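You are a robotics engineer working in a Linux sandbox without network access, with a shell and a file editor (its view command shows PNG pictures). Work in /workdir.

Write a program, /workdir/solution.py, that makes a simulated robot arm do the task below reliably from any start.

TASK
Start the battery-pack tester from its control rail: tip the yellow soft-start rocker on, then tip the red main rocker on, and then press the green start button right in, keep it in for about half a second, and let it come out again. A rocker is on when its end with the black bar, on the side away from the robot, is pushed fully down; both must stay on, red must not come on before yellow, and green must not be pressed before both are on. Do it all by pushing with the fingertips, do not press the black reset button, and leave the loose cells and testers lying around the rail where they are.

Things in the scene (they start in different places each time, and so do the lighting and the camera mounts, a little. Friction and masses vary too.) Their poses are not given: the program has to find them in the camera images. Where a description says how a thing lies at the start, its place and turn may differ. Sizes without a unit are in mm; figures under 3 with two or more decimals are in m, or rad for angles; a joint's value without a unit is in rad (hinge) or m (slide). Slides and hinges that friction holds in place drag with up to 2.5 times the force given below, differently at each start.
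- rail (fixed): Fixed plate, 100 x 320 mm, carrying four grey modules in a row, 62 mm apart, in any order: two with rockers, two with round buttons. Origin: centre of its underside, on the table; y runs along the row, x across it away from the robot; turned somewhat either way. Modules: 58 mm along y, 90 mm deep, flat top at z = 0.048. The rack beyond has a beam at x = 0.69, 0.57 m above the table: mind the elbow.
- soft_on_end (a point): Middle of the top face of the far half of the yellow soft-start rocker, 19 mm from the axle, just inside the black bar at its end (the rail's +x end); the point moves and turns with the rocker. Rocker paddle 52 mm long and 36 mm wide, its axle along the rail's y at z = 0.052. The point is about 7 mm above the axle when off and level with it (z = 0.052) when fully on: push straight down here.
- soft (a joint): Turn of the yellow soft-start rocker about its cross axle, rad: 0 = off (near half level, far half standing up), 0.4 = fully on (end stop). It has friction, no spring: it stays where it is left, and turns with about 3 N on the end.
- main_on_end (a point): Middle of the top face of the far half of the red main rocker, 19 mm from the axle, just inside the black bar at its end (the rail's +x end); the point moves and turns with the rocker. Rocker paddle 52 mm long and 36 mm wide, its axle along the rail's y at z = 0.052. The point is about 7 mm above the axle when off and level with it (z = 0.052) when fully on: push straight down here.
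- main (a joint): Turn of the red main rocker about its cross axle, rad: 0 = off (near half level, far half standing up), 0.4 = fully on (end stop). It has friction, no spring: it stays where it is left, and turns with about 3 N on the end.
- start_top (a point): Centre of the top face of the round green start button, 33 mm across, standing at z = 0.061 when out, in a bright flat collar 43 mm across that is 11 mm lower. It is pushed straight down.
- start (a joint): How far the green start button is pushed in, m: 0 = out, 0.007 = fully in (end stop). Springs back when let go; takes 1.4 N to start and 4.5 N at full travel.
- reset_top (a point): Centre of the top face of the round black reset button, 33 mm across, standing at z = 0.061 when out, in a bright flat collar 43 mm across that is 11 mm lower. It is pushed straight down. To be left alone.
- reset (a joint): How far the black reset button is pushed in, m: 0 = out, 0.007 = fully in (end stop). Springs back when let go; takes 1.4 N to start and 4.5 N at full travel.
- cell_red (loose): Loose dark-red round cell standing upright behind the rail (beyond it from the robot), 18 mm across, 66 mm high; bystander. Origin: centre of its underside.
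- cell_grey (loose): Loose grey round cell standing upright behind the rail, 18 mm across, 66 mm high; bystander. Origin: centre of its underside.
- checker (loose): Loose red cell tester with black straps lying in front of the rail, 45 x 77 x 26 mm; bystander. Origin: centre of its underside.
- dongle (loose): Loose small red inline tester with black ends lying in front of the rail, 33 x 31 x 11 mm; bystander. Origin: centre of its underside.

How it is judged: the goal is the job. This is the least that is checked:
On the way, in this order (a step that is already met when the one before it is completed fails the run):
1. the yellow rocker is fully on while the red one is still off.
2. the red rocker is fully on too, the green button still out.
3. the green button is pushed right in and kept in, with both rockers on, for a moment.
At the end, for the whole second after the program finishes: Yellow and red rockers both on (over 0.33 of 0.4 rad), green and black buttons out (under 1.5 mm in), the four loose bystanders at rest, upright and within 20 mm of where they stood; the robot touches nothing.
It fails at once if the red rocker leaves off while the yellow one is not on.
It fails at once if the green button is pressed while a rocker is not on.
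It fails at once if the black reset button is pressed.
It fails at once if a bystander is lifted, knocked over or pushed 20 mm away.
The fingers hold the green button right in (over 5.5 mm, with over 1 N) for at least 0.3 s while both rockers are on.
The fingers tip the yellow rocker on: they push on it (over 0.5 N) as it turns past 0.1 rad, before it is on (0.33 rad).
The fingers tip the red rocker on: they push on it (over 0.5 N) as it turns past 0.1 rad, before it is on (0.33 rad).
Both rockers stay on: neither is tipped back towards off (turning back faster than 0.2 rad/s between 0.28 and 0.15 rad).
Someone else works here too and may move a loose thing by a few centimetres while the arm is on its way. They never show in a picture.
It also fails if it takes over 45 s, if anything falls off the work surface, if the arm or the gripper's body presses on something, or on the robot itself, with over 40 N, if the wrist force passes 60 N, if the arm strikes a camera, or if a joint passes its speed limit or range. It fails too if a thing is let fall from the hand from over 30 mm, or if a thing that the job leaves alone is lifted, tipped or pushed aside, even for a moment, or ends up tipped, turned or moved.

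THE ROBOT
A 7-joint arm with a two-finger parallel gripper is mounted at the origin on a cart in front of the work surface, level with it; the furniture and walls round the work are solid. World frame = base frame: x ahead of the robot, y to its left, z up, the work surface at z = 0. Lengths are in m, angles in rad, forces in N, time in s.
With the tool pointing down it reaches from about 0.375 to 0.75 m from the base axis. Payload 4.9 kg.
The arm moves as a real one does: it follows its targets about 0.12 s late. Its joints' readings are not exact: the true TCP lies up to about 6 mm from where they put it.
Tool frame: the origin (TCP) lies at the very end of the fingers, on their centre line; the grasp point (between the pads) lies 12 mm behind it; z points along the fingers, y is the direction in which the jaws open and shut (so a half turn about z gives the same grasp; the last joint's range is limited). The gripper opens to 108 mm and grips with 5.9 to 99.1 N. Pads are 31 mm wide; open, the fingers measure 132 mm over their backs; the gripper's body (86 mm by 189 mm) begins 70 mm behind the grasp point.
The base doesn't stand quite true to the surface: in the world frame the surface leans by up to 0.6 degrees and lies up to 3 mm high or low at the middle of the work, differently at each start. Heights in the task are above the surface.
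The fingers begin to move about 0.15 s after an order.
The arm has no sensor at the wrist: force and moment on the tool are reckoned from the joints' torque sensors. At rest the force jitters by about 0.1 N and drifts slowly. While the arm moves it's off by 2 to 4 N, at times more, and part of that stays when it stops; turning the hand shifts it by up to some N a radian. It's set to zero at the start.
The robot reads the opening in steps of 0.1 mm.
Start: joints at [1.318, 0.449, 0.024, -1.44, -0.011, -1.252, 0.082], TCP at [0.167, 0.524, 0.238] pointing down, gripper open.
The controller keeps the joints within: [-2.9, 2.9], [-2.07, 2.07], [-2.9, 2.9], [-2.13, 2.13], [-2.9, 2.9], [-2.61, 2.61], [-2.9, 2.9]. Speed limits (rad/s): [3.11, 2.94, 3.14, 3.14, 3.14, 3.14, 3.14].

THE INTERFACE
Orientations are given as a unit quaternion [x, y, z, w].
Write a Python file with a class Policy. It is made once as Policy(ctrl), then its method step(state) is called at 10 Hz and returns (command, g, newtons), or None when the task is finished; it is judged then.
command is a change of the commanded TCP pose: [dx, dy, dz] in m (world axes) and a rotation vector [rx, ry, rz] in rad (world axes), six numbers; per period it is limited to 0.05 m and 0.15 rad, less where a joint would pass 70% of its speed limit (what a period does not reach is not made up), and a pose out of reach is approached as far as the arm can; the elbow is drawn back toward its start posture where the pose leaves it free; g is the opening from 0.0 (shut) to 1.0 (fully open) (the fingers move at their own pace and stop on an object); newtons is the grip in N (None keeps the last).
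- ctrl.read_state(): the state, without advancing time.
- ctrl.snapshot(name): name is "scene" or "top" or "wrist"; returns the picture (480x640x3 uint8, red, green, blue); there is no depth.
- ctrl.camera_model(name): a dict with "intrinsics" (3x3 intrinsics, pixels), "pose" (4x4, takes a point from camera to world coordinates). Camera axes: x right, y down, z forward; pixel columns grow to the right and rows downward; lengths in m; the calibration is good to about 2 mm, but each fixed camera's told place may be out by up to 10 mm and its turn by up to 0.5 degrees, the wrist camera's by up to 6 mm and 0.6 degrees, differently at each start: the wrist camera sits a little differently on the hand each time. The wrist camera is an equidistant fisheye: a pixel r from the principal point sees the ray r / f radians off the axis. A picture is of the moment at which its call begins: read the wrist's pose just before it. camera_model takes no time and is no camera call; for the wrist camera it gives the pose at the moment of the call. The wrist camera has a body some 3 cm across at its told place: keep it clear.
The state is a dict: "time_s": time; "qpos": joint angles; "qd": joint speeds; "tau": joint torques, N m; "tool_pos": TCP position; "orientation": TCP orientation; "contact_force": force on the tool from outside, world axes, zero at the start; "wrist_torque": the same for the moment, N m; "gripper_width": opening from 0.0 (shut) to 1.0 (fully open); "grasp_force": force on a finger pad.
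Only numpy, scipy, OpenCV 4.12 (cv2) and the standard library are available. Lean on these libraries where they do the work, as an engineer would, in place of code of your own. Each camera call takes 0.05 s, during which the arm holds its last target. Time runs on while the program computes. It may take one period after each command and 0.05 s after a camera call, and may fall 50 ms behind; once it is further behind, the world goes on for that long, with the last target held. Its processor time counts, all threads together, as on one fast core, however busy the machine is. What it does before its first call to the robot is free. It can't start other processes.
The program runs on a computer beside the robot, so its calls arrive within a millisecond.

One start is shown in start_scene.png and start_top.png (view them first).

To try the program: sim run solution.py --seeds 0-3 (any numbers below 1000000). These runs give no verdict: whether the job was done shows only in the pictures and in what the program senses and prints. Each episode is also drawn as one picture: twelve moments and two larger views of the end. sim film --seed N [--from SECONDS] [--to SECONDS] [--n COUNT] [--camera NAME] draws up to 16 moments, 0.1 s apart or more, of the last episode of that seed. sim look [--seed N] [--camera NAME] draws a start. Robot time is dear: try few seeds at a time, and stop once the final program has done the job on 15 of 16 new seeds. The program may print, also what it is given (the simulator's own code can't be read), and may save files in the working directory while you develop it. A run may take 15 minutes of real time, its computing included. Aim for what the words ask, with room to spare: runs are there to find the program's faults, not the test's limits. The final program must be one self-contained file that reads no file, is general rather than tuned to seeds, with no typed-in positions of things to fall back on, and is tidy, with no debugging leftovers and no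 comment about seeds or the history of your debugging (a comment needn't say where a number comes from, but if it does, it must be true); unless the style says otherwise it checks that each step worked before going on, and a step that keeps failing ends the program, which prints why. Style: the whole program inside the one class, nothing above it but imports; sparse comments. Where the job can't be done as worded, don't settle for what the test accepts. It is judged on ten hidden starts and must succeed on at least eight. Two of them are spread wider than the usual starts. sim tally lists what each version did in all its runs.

View /workdir/start_scene.png

View /workdir/start_top.png

```bash
cd /workdir; ls -la; sim --help; nproc; python3 -c "import cv2,scipy;print(cv2.__version__,scipy.__version__)"
```

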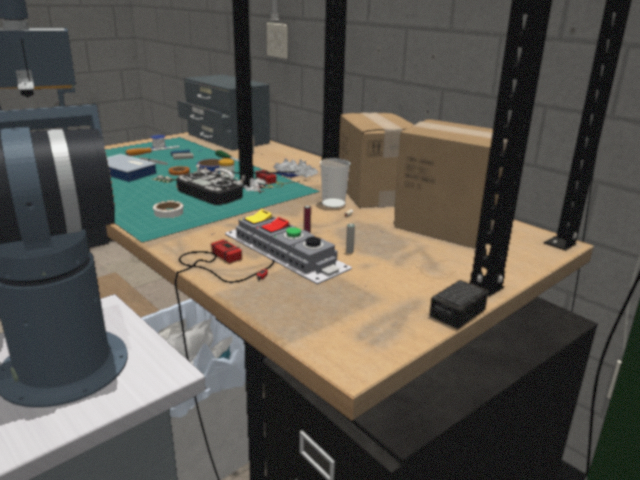

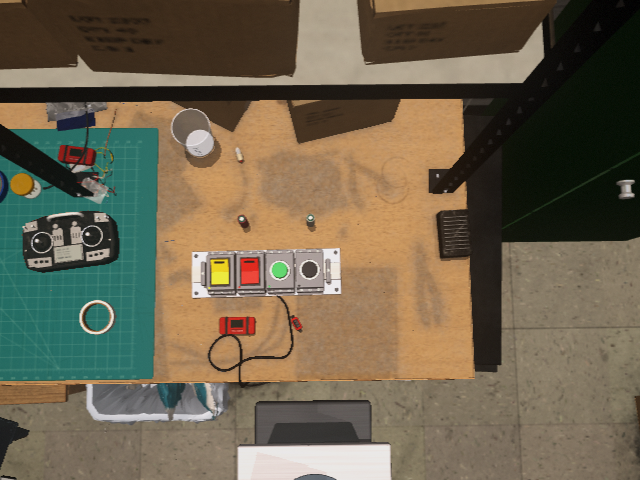

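```text
total 896
drwxr-xr-x  3 agent agent   4096 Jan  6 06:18 .
drwxr-xr-x 23 root  root    4096 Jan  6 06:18 ..
drwxr-xr-x  2 agent agent   4096 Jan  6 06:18 pics
-rw-r--r--  1 agent agent 485868 Jan  1  1970 start_scene.png
-rw-r--r--  1 agent agent 415299 Jan  1  1970 start_top.png
usage: sim [-h] {run,look,film,tally} ...

positional arguments:
  {run,look,film,tally}

options:
  -h, --help            show this help message and exit
4
4.12.0 1.16.1
```

```bash
cd /workdir; sim run --help; sim look --help; sim film --help; ls pics; for s in 1 2 3 4 5 6; do sim look --seed $s --camera top; done; sim look --seed 1 --camera wrist
```

```text
usage: sim run [-h] [--seeds SEEDS] [--film] program

positional arguments:
  program

options:
  -h, --help     show this help message and exit
  --seeds SEEDS
  --film
usage: sim look [-h] [--seed SEED] [--camera CAMERA]

options:
  -h, --help       show this help message and exit
  --seed SEED
  --camera CAMERA
usage: sim film [-h] [--seed SEED] [--from START] [--to STOP] [--n N]
                [--camera CAMERA]

options:
  -h, --help       show this help message and exit
  --seed SEED
  --from START
  --to STOP
  --n N
  --camera CAMERA
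picture: /workdir/pics/look_1.png
picture: /workdir/pics/look_2.png
picture: /workdir/pics/look_3.png
picture: /workdir/pics/look_4.png
picture: /workdir/pics/look_5.png
picture: /workdir/pics/look_6.png
picture: /workdir/pics/look_7.png
```

```bash
cd /workdir; python3 -c "
import cv2,numpy as np
im=[cv2.imread(f'pics/look_{i}.png') for i in range(1,7)]
print(im[0].shape)
cv2.imwrite('m.png',np.vstack([np.hstack(im[:3]),np.hstack(im[3:])]))"
```

View /workdir/m.png

View /workdir/pics/look_7.png

```text
(480, 640, 3)
```

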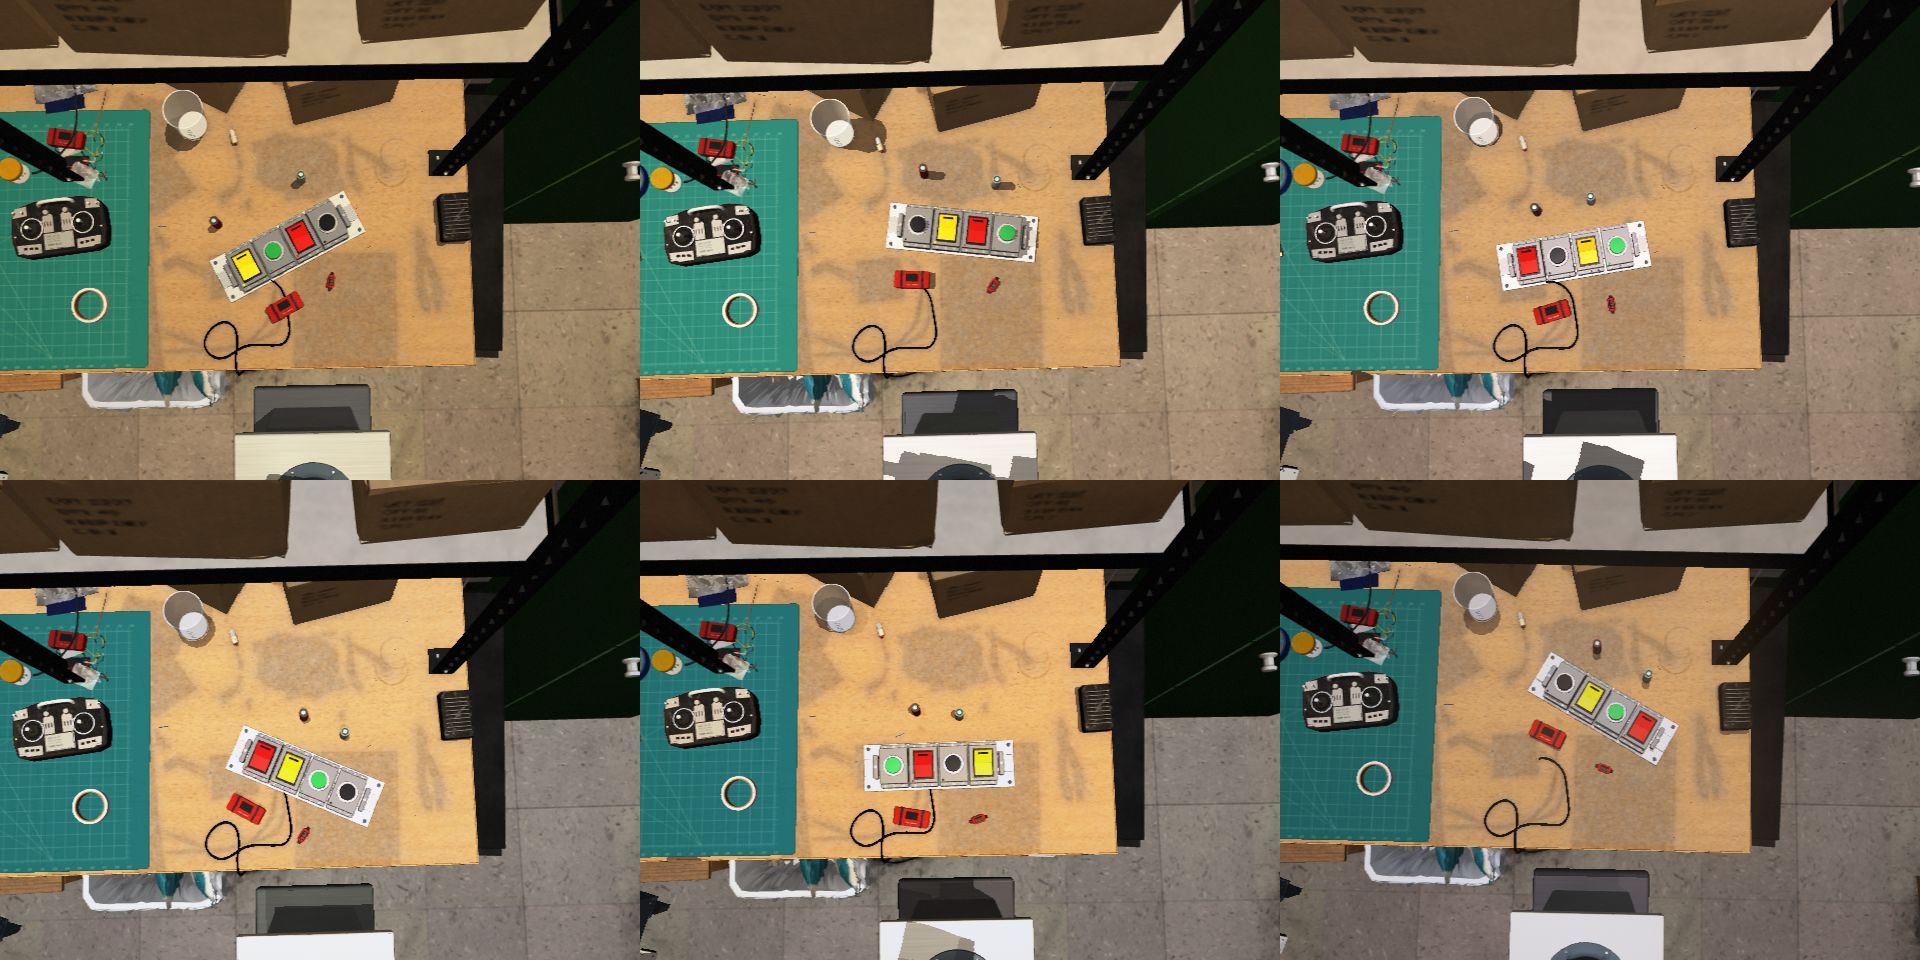

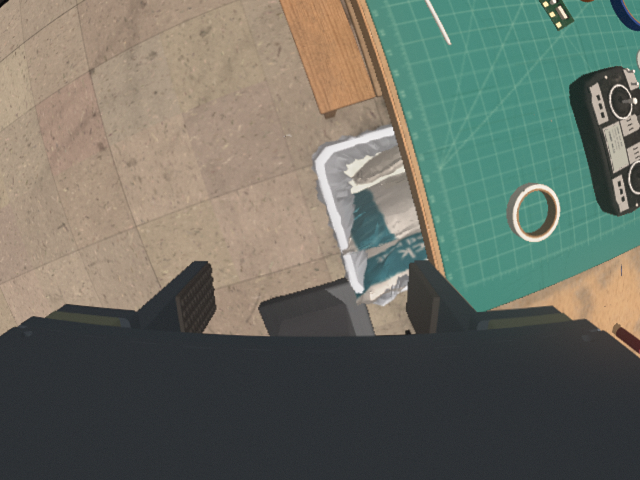

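```bash
cd /workdir; mkdir -p d; cat > probe.py <<'E'
import numpy as np, cv2, pickle
from scipy.spatial.transform import Rotation as R
np.set_printoptions(precision=4,suppress=True,linewidth=160)
class Policy:
    def __init__(s,ctrl):
        s.c=ctrl
        print(ctrl.read_state())
        for n in ['top','scene','wrist']: print(n,ctrl.camera_model(n))
        st=ctrl.read_state()
        T=np.eye(4);T[:3,:3]=R.from_quat(st['orientation']).as_matrix();T[:3,3]=st['tool_pos']
        print(T, np.linalg.inv(T)@ctrl.camera_model('wrist')['pose'])
        s.g=s.run()
    def run(s):
        for i in range(15): yield np.zeros(6),0.0,20
        cv2.imwrite('d/closed.png',s.c.snapshot('wrist')[...,::-1])
        print(s.c.read_state())
    def step(s,st):
        return next(s.g,None)
E
sim run probe.py --seeds 1
```

```text
seed 1: ran (2.85 s)
  peaks (forces smoothed over 0.04 s; joint_speed as a share of its limit): {'wrist_N': 0.02, 'joint_speed': 0.0}
  printed:
    {'time_s': 0.0, 'qpos': array([ 1.3182,  0.4499,  0.0244, -1.4406, -0.0111, -1.2523,  0.0816]), 'qd': array([-0.0014,  0.0002,  0.0017,  0.0017,  0.0011,  0.0013,  0.0005]), 'tau': array([ -0.3765, -39.9991,  -2.1203,  14.8789,  -0.8229,   0.0415,   0.0346]), 'tool_pos': array([0.167 , 0.5238, 0.238 ]), 'orientation': array([ 0.8074,  0.59  , -0.0005,  0.0003]), 'contact_force': array([0., 0., 0.]), 'wrist_torque': array([ 0.0041, -0.0094,  0.0028]), 'grasp_force': 0.0, 'gripper_width': 1.000111607142857}
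    top {'intrinsics': array([[652.0491,   0.    , 316.1113],
           [  0.    , 652.0491, 243.4842],
           [  0.    ,   0.    ,   1.    ]]), 'pose': array([[-0.0191, -0.9954,  0.0935,  0.4042],
           [-0.9998,  0.0187, -0.0045,  0.0025],
           [ 0.0028, -0.0936, -0.9956,  1.366 ],
           [ 0.    ,  0.    ,  0.    ,  1.    ]])}
    scene {'intrinsics': array([[552.691 ,   0.    , 321.7368],
           [  0.    , 552.691 , 233.262 ],
           [  0.    ,   0.    ,   1.    ]]), 'pose': array([[ 0.7258, -0.2765,  0.6299, -0.1476],
           [-0.6878, -0.2787,  0.6703, -0.7633],
           [-0.0098, -0.9197, -0.3924,  0.5104],
           [ 0.    ,  0.    ,  0.    ,  1.    ]])}
    wrist {'intrinsics': array([[371.6483,   0.    , 325.4719],
           [  0.    , 371.6483, 234.0544],
           [  0.    ,   0.    ,   1.    ]]), 'pose': array([[ 0.9526, -0.295 , -0.074 ,  0.1936],
           [-0.3042, -0.9239, -0.2323,  0.5941],
           [ 0.0001,  0.2439, -0.9698,  0.4279],
           [ 0.    ,  0.    ,  0.    ,  1.    ]])}
    [[ 0.3039  0.9527 -0.0003  0.167 ]
     [ 0.9527 -0.3039 -0.0011  0.5238]
     [-0.0011 -0.     -1.      0.238 ]
     [ 0.      0.      0.      1.    ]] [[-0.0003 -0.9701 -0.2428  0.0749]
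     [ 1.     -0.0003  0.0001  0.004 ]
     [-0.0001 -0.2428  0.9701 -0.19  ]
     [ 0.      0.      0.      1.    ]]
    {'time_s': 1.55, 'qpos': array([ 1.3182,  0.4499,  0.0244, -1.4406, -0.0111, -1.2523,  0.0816]), 'qd': array([ 0.0007, -0.0002, -0.0011, -0.0012, -0.0002,  0.0011, -0.0006]), 'tau': array([ -0.302 , -39.981 ,  -2.1477,  14.8349,  -0.8978,   0.0122,   0.028 ]), 'tool_pos': array([0.167 , 0.5238, 0.238 ]), 'orientation': array([ 0.8074,  0.59  , -0.0004,  0.0003]), 'contact_force': array([ 0.1735, -0.1071,  0.1072]), 'wrist_torque': array([-0.0021, -0.0152,  0.0036]), 'grasp_force': 0.0, 'gripper_width': 0.003831845238095238}
seed 1 drawn, picture: /workdir/pics/film_1_1.png
1 run
```

View /workdir/d/closed.png

View /workdir/pics/film_1_1.png

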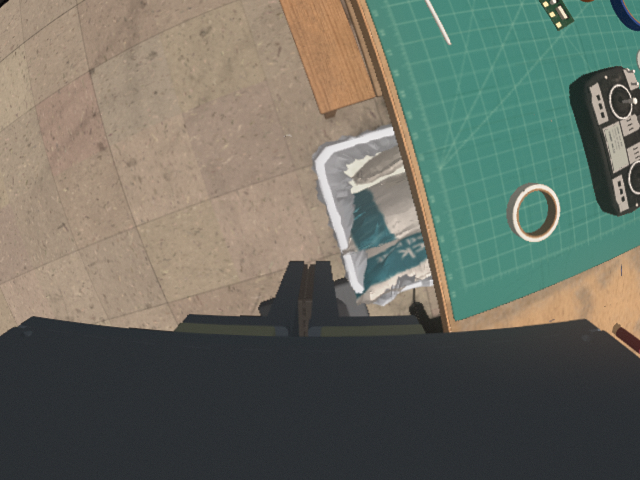

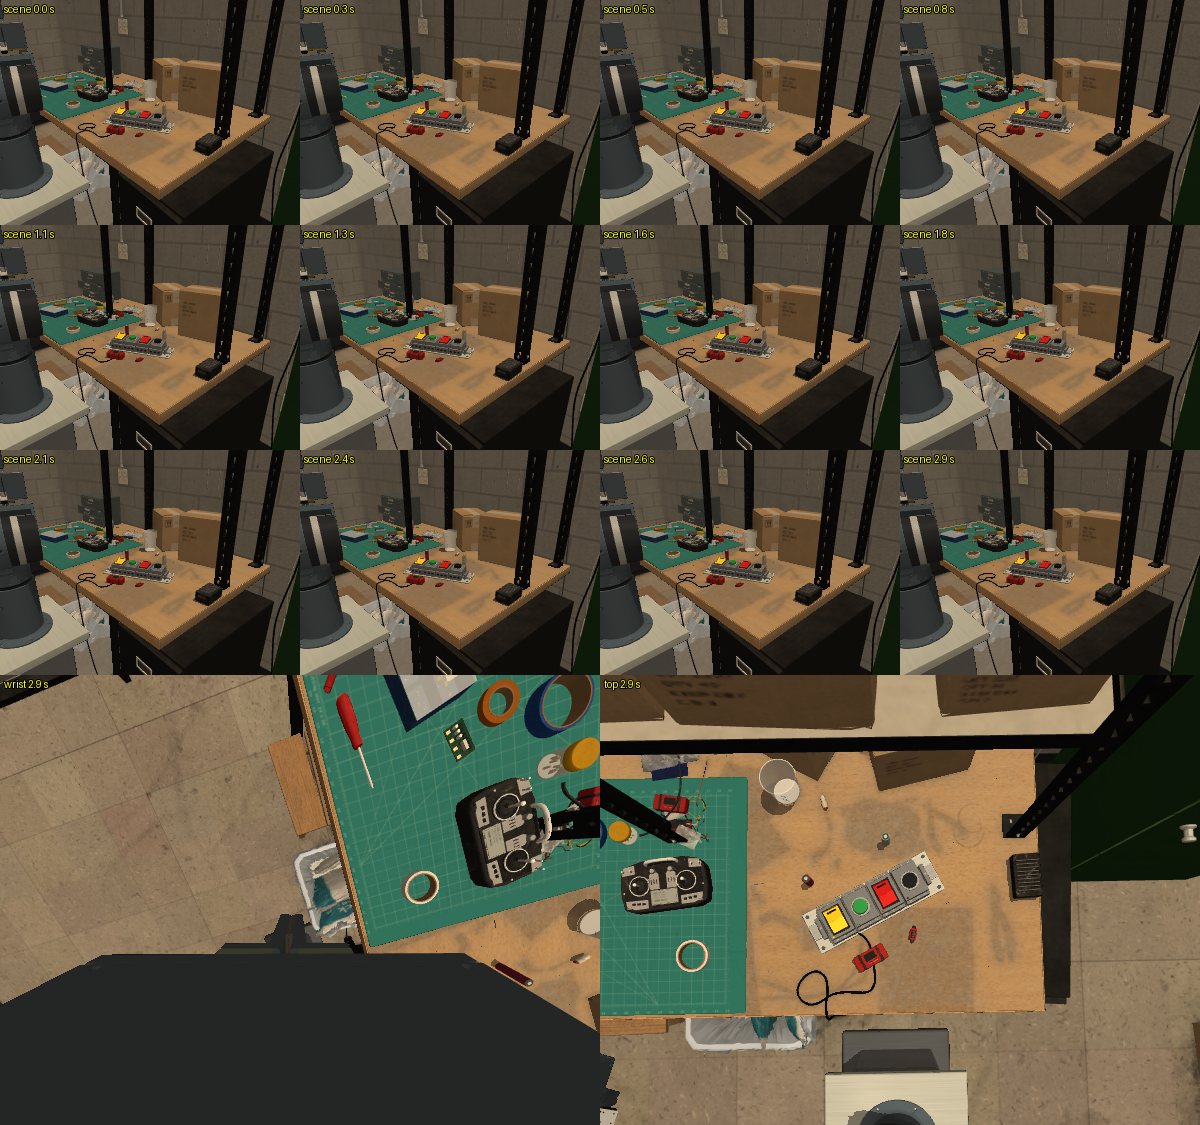

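```bash
cd /workdir; python3 - <<'E'
import cv2,numpy as np
for f in ['start_top.png']+[f'pics/look_{i}.png' for i in range(1,7)]:
    im=cv2.imread(f);h=cv2.cvtColor(im,cv2.COLOR_BGR2HSV)
    print(f,'table',h[180,250])
    for n,m in dict(y=cv2.inRange(h,(22,150,90),(36,255,255)),r=cv2.inRange(h,(0,150,70),(8,255,255))|cv2.inRange(h,(172,150,70),(180,255,255)),g=cv2.inRange(h,(50,90,70),(75,255,255))).items():
        k,l,s,c=cv2.connectedComponentsWithStats(m)
        print('  ',n,[(int(s[i,4]),c[i].round().astype(int).tolist(),np.median(h[l==i],0).astype(int).tolist()) for i in range(1,k) if s[i,4]>100])
E
cat > probe.py <<'E'
import numpy as np, cv2, pickle, itertools, time
from scipy.spatial.transform import Rotation as R
np.set_printoptions(precision=4,suppress=True,linewidth=160)
class Policy:
    def __init__(s,ctrl):
        s.c=ctrl; s.log=[]; s.st=ctrl.read_state(); s.grip=0.
        s.g=s.run()
    def step(s,st):
        s.st=st
        c=next(s.g,None)
        return None if c is None else (c,s.grip,30)
    def snap(s,n):
        st=s.c.read_state(); m=s.c.camera_model(n); im=s.c.snapshot(n)
        s.log.append((n,st,m,im)); return m,im
    def move(s,p,yaw,v=.25,w=.9):
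        Rt=R.from_euler('z',yaw)*R.from_euler('x',np.pi)
        for k in range(2):
            d=np.r_[p-s.st['tool_pos'],(Rt*R.from_quat(s.st['orientation']).inv()).as_rotvec()]
            n=max(2,int(np.ceil(15*max(np.linalg.norm(d[:3])/v,np.linalg.norm(d[3:])/w))))
            u=np.linspace(0,1,n+1);u=np.diff(3*u**2-2*u**3)
            for x in u: yield d*x
            for i in range(4): yield np.zeros(6)
            print(round(s.st['time_s'],2),s.st['tool_pos']-p,s.st['qpos'],s.st['contact_force'])
            if np.linalg.norm(s.st['tool_pos']-p)<.002: break
    def run(s):
        m,im=s.snap('top'); s.snap('scene'); s.snap('wrist')
        h=cv2.cvtColor(im,cv2.COLOR_RGB2HSV);C=[]
        for mk in [cv2.inRange(h,(22,150,90),(36,255,255)),cv2.inRange(h,(0,150,70),(8,255,255))|cv2.inRange(h,(172,150,70),(180,255,255)),cv2.inRange(h,(50,90,70),(75,255,255))]:
            k,l,st,c=cv2.connectedComponentsWithStats(mk);L=[]
            for i in range(1,k):
                if 120<st[i,4]<700:
                    r=m['pose'][:3,:3]@np.linalg.solve(m['intrinsics'],np.r_[c[i],1]);o=m['pose'][:3,3]
                    L.append(o+r*(.056-o[2])/r[2])
            C.append(L)
        best=[]
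        for t in itertools.product(*C):
            P=np.array(t)[:,:2]@[1,1j]
            for sl in itertools.permutations(range(4),3):
                A=np.c_[np.ones(3),(np.array(sl)-1.5)*.062j]
                x=np.linalg.lstsq(A,P,rcond=None)[0];x[1]/=abs(x[1])
                if x[1].real>0: best.append((np.abs(A@x-P).max(),x[0],np.angle(x[1]),sl,P))
        best.sort(key=lambda b:b[0]);print(best[:2])
        e,c,yaw,sl,P=best[0]
        c=np.array([c.real,c.imag])
        yield from s.move(np.array([.42,.25,.2]),.6)
        for z,dy in [(.16,0),(.16,np.pi/2),(.10,np.pi/2),(.10,0),(.10,-np.pi/2),(.16,-np.pi/2)]:
            yield from s.move(np.r_[c,z],yaw+dy); s.snap('wrist'); s.snap('scene')
        pickle.dump(s.log,open(f'd/p_{c[0]:.3f}.pkl','wb'))
E
sim run probe.py --seeds 1; ls d
```

```text
start_top.png table [ 15 118 184]
   y [(436, [219, 271], [27, 191, 236])]
   r [(151, [72, 154], [2, 203, 131]), (101, [89, 156], [1, 206, 144]), (455, [249, 271], [2, 195, 226]), (115, [222, 325], [2, 210, 187]), (253, [237, 326], [2, 207, 184]), (117, [251, 325], [2, 211, 190])]
   g [(188, [279, 270], [63, 136, 214])]
pics/look_1.png table [ 16 135 208]
   y [(475, [246, 265], [27, 229, 249])]
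   r [(175, [61, 138], [2, 222, 151]), (151, [80, 140], [1, 227, 146]), (483, [300, 236], [1, 229, 237]), (113, [297, 299], [2, 224, 204]), (385, [281, 309], [2, 224, 187])]
   g [(203, [273, 250], [64, 185, 179])]
pics/look_2.png table [ 16 117 214]
   y [(438, [307, 227], [27, 230, 252])]
   r [(166, [72, 147], [1, 215, 165]), (105, [89, 149], [1, 223, 181]), (454, [337, 230], [1, 226, 234]), (105, [257, 279], [1, 224, 221]), (257, [271, 280], [1, 220, 195]), (114, [286, 279], [1, 222, 207])]
   g [(197, [367, 233], [65, 178, 191])]
pics/look_3.png table [ 15 114 196]
   y [(419, [307, 251], [26, 201, 248])]
   r [(172, [75, 144], [1, 216, 156]), (144, [93, 146], [1, 221, 152]), (453, [248, 260], [1, 211, 232]), (114, [286, 308], [1, 219, 210]), (251, [271, 312], [1, 216, 205]), (110, [257, 316], [1, 222, 203])]
   g [(188, [337, 245], [66, 163, 224])]
pics/look_4.png table [ 18 109 233]
   y [(470, [290, 288], [30, 215, 242])]
   r [(162, [62, 159], [1, 214, 140]), (113, [80, 161], [1, 219, 153]), (484, [262, 276], [1, 210, 242]), (107, [232, 321], [1, 225, 228]), (261, [245, 329], [1, 220, 222]), (118, [258, 335], [1, 223, 231])]
   g [(202, [318, 300], [66, 174, 223])]
pics/look_5.png table [ 16 113 226]
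   y [(439, [343, 282], [30, 206, 238])]
   r [(150, [73, 150], [1, 213, 132]), (106, [90, 152], [1, 218, 147]), (458, [283, 284], [1, 214, 238]), (107, [257, 335], [1, 229, 225]), (258, [271, 338], [2, 223, 217]), (112, [285, 339], [2, 224, 231])]
   g [(195, [253, 285], [65, 159, 231])]
pics/look_6.png table [ 15 105 192]
   y [(428, [309, 217], [29, 190, 221])]
   r [(146, [74, 134], [1, 216, 119]), (103, [91, 137], [1, 219, 129]), (446, [361, 247], [2, 196, 222]), (239, [266, 254], [2, 204, 186]), (109, [280, 260], [2, 207, 198])]
   g [(188, [336, 231], [64, 151, 202])]
seed 1: ran (17.45 s)
  peaks (forces smoothed over 0.04 s; joint_speed as a share of its limit): {'wrist_N': 1.68, 'joint_speed': 0.25}
  printed:
    [(np.float64(0.0004246797040428432), np.complex128(0.5289802058604233+0.05650456806355482j), np.float64(0.4709420459381413), (3, 1, 2), array([0.4868+0.139j , 0.5429+0.0288j, 0.5151+0.0844j])), (np.float64(0.00045804452907819516), np.complex128(0.5009288756381213+0.11159882874325552j), np.float64(0.4709420459381413), (2, 0, 1), array([0.4868+0.139j , 0.5429+0.0288j, 0.5151+0.0844j]))]
    2.85 [-0.      0.0008  0.0004] [ 0.7509  0.4067 -0.1817 -1.645   0.0808 -1.0962 -0.0541] [-2.2475  1.2618 -0.5761]
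    4.65 [0.0003 0.0002 0.0001] [ 0.274   0.5223 -0.1379 -1.5783  0.0792 -1.0462 -0.357 ] [-2.869   0.1766 -0.6937]
    7.85 [-0.0001 -0.0008  0.    ] [ 0.0776  0.4602  0.146  -1.6529 -0.0757 -1.0336 -1.7931] [1.0485 2.3582 0.5884]
    8.75 [-0.0001 -0.      0.0001] [ 0.1148  0.5437  0.0955 -1.709  -0.0632 -0.8921 -1.8051] [0.7679 2.4417 0.5479]
    11.95 [ 0.0001  0.0001 -0.0002] [ 0.315   0.6169 -0.2037 -1.6267  0.1488 -0.9133 -0.4139] [-1.2777 -0.7652 -0.3204]
    15.15 [ 0. -0.  0.] [ 0.3766  0.649  -0.3043 -1.5998  0.2282 -0.928   1.0928] [-4.4355  3.7806 -0.3697]
    16.05 [-0.0004 -0.     -0.0009] [ 0.3419  0.5544 -0.2451 -1.552   0.147  -1.0555  1.159 ] [-5.1769  3.5733 -0.4684]
seed 1 drawn, picture: /workdir/pics/film_2_1.png
1 run
closed.png
p_0.529.pkl
```

```bash
cd /workdir; python3 - <<'E'
import cv2,numpy as np,pickle
L=pickle.load(open('d/p_0.529.pkl','rb'))
im=[l[3][...,::-1] for l in L if l[0]=='wrist'][1:]
cv2.imwrite('m.png',np.vstack([np.hstack(im[:3]),np.hstack(im[3:])]))
im=[l[3][...,::-1] for l in L if l[0]=='scene'][1:]
cv2.imwrite('m2.png',np.vstack([np.hstack(im[:3]),np.hstack(im[3:])]))
E
```

View /workdir/m.png

View /workdir/m2.png

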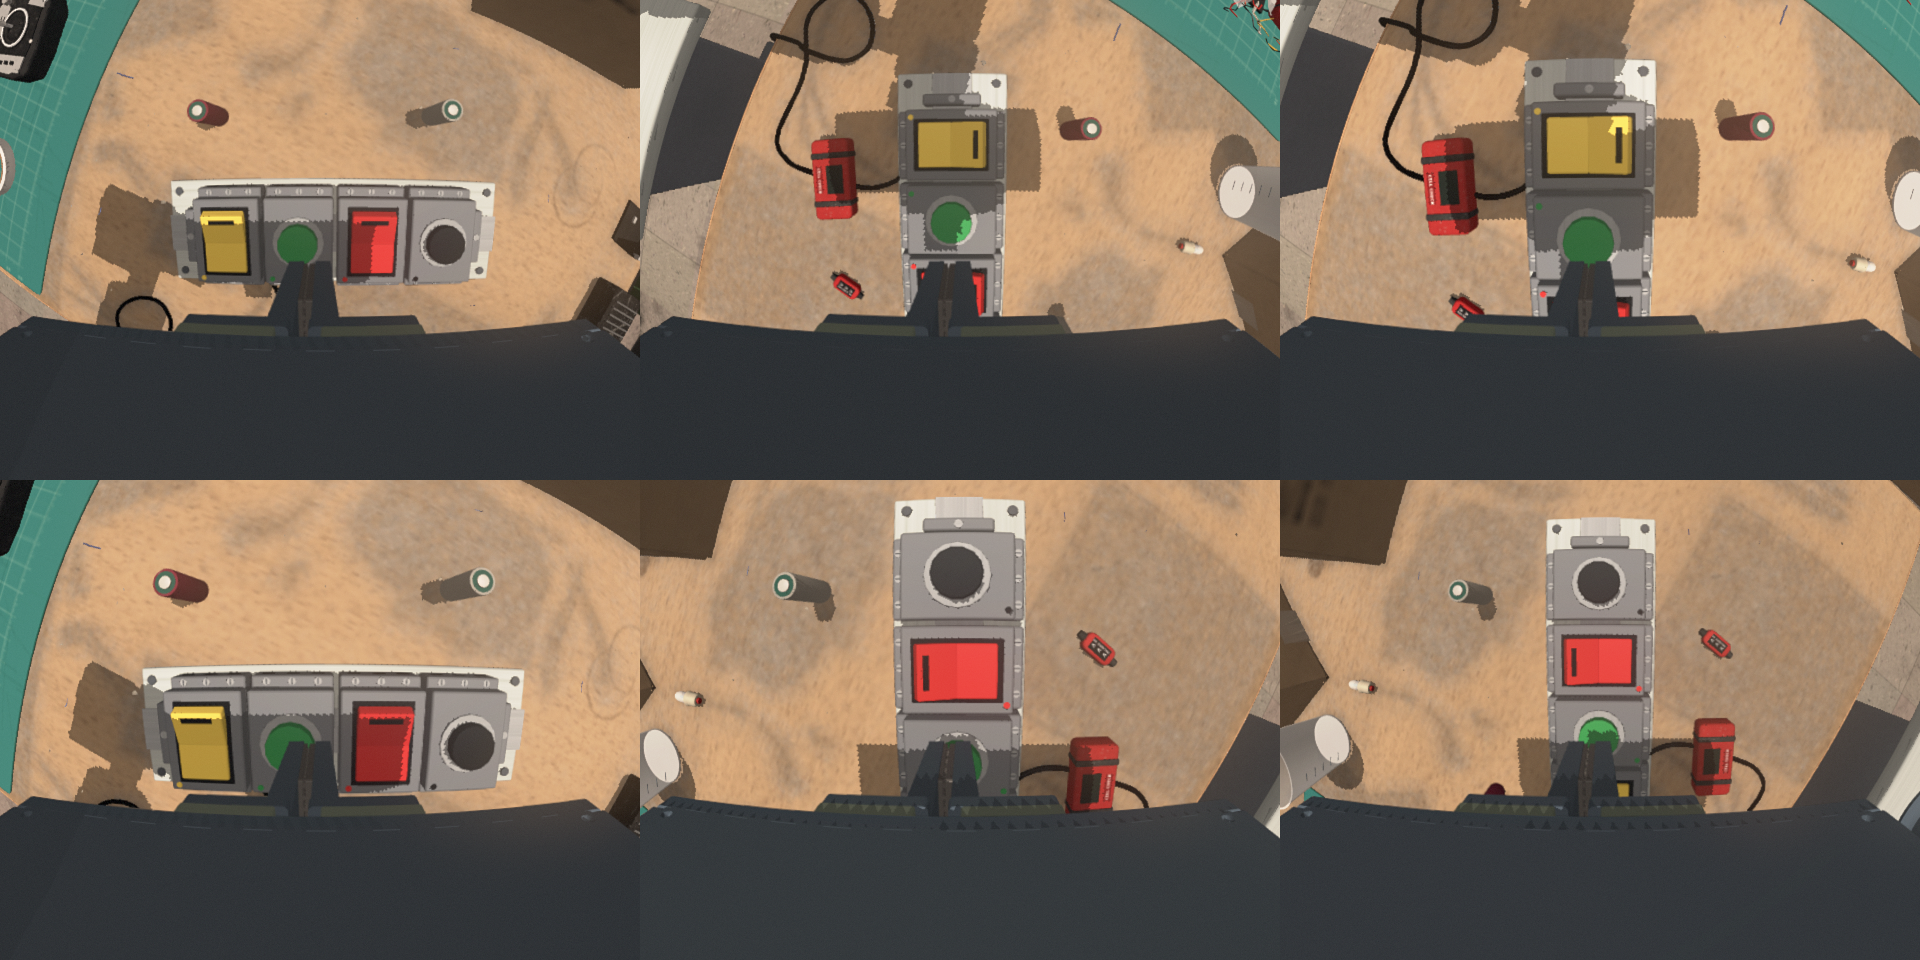

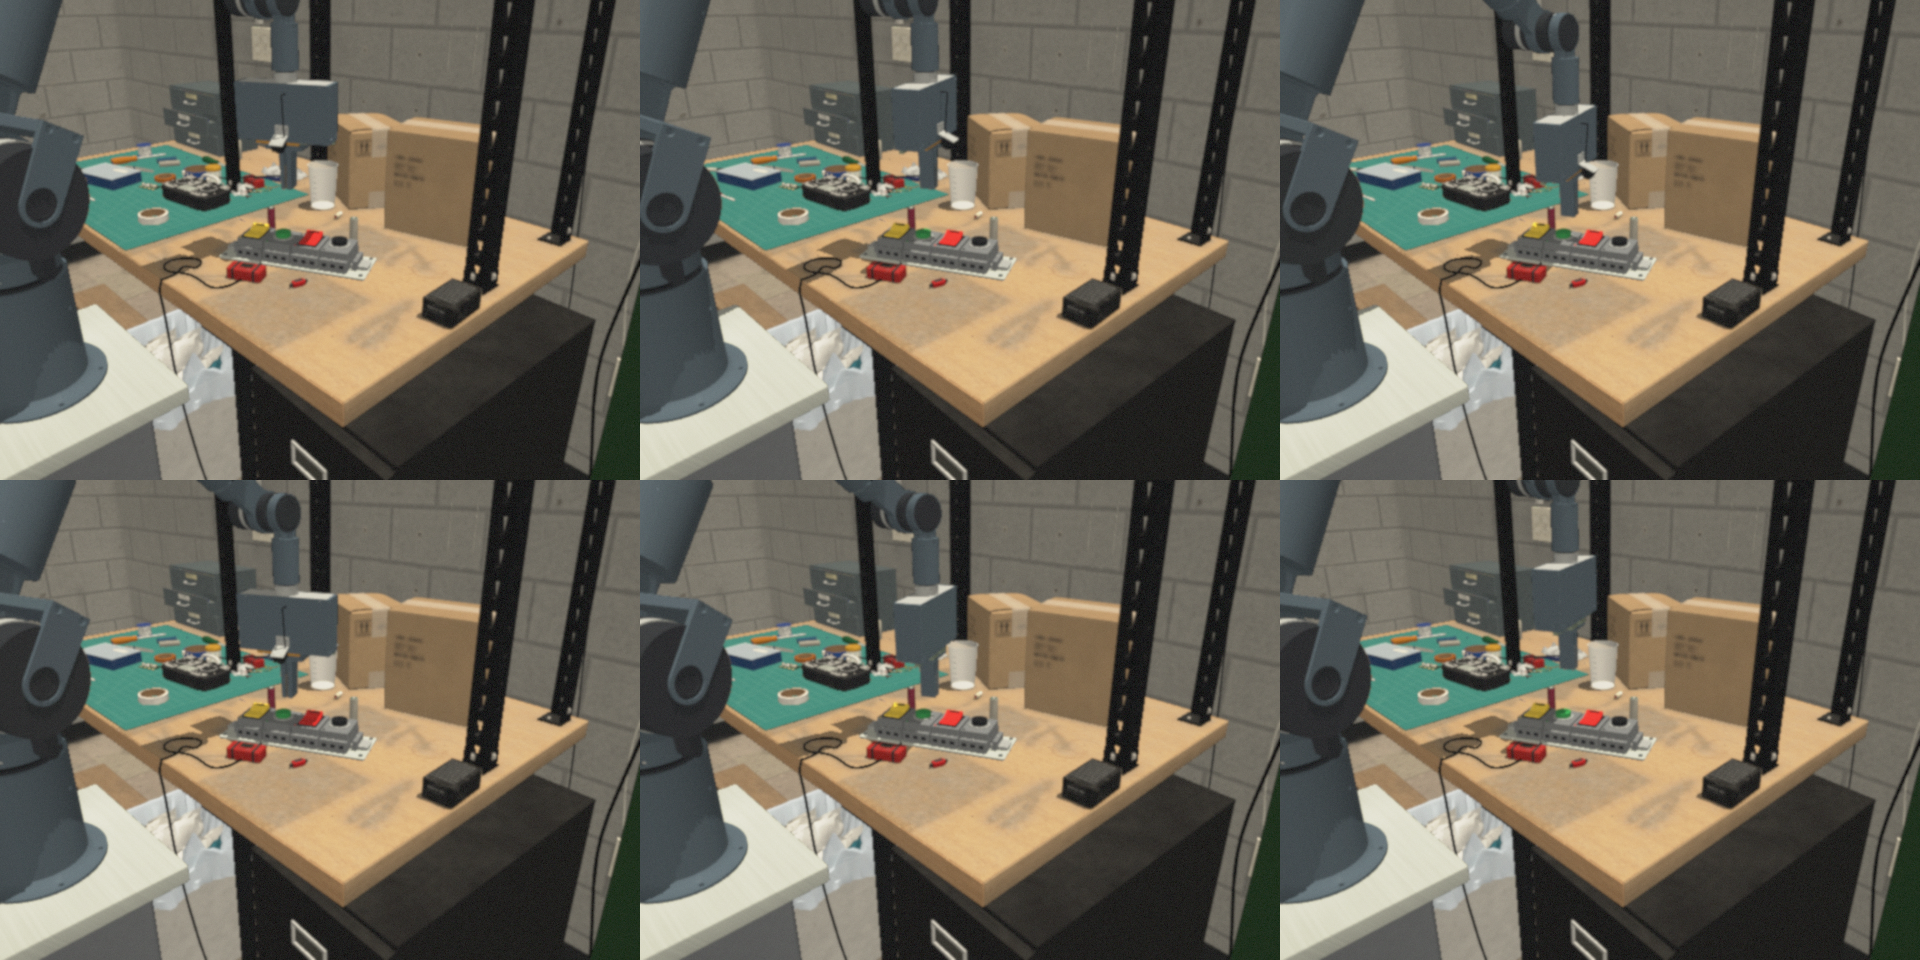

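```bash
cd /workdir; cat > an.py <<'E'
import cv2,numpy as np,pickle
from scipy.spatial.transform import Rotation as R
from scipy.optimize import least_squares
np.set_printoptions(precision=4,suppress=True,linewidth=160)
L=pickle.load(open('d/p_0.529.pkl','rb'))
W=[l for l in L if l[0]=='wrist']
def fk(q,p):
    T=np.eye(3);o=np.array([0,0,p[0]]);pts=[o]
    T=R.from_euler('ZYZ',q[:3]).as_matrix();o=o+T[:,2]*p[1];pts.append(o)
    T=T@R.from_euler('YZ',[-q[3],q[4]]).as_matrix();o=o+T[:,2]*p[2];pts.append(o)
    T=T@R.from_euler('Y',-q[5]).as_matrix();o=o+T[:,2]*p[3];pts.append(o);return np.array(pts)
r=least_squares(lambda p:np.concatenate([fk(w[1]['qpos'],p)[-1]-w[1]['tool_pos'] for w in W]),[.3,.4,.4,.3]);print(r.x,np.abs(r.fun).max(),fk(W[1][1]['qpos'],r.x))
m=L[0][2]
for v in (68,80):
  d=m['pose'][:3,:3]@np.linalg.solve(m['intrinsics'],[320,v,1]);o=m['pose'][:3,3];print([o+d*(z-o[2])/d[2] for z in (.55,.57,.6)])
def proj(m,P):
    c=(P-m['pose'][:3,3])@m['pose'][:3,:3];r=np.hypot(c[...,0],c[...,1]);K=m['intrinsics']
    return c[...,:2]*(np.arctan2(r,c[...,2])/r)[...,None]*K[0,0]+K[:2,2]
out=[]
yaw=.4709;Rr=R.from_euler('z',yaw).as_matrix()
for w in W[1:]:
    X,Y=np.meshgrid(np.arange(.06,-.06,-.00025),np.arange(.13,-.13,-.00025),indexing='ij')
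    P=np.stack([X,Y,0*X],-1)@Rr.T+[.529,.0565,.052]
    uv=proj(w[2],P).astype('f4');im=cv2.remap(w[3],uv,None,cv2.INTER_CUBIC)[...,::-1].copy()
    for y in (-.093,-.031,.031,.093):
        c=int((.13-y)*4000);cv2.rectangle(im,(c-72,240-104),(c+72,240+104),(255,255,0))
    out.append(im)
    Rt=R.from_quat(w[1]['orientation']);print(proj(w[2],w[1]['tool_pos']+Rt.apply([.0155,0,0])))
cv2.imwrite('m.png',np.vstack([np.hstack(out[i:i+2]) for i in (0,2,4)]))
mx=np.max([w[3] for w in W[1:]],0)
cv2.imwrite('m2.png',cv2.resize(np.hstack([mx[230:340,260:360],W[5][3][230:340,260:360]])[...,::-1],None,fx=7,fy=7,interpolation=0))
E
python3 an.py
```

View /workdir/m.png

View /workdir/m2.png

```text
[10.2283  0.3097  0.4501 10.1124] 0.0464517718810668 [[ 0.      0.     10.2283]
 [ 0.1488  0.0418 10.4968]
 [ 0.5358  0.0863 10.2714]
 [ 0.5386  0.0852  0.159 ]]
[array([ 0.7081, -0.0105,  0.55  ]), array([ 0.7006, -0.0102,  0.57  ]), array([ 0.6894, -0.0097,  0.6   ])]
[array([ 0.6921, -0.0102,  0.55  ]), array([ 0.6851, -0.0099,  0.57  ]), array([ 0.6745, -0.0094,  0.6   ])]
[318.0665 255.4878]
[318.0672 255.5029]
[318.081  255.4982]
[318.076  255.5075]
[318.0726 255.5018]
[318.0943 255.4966]
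```

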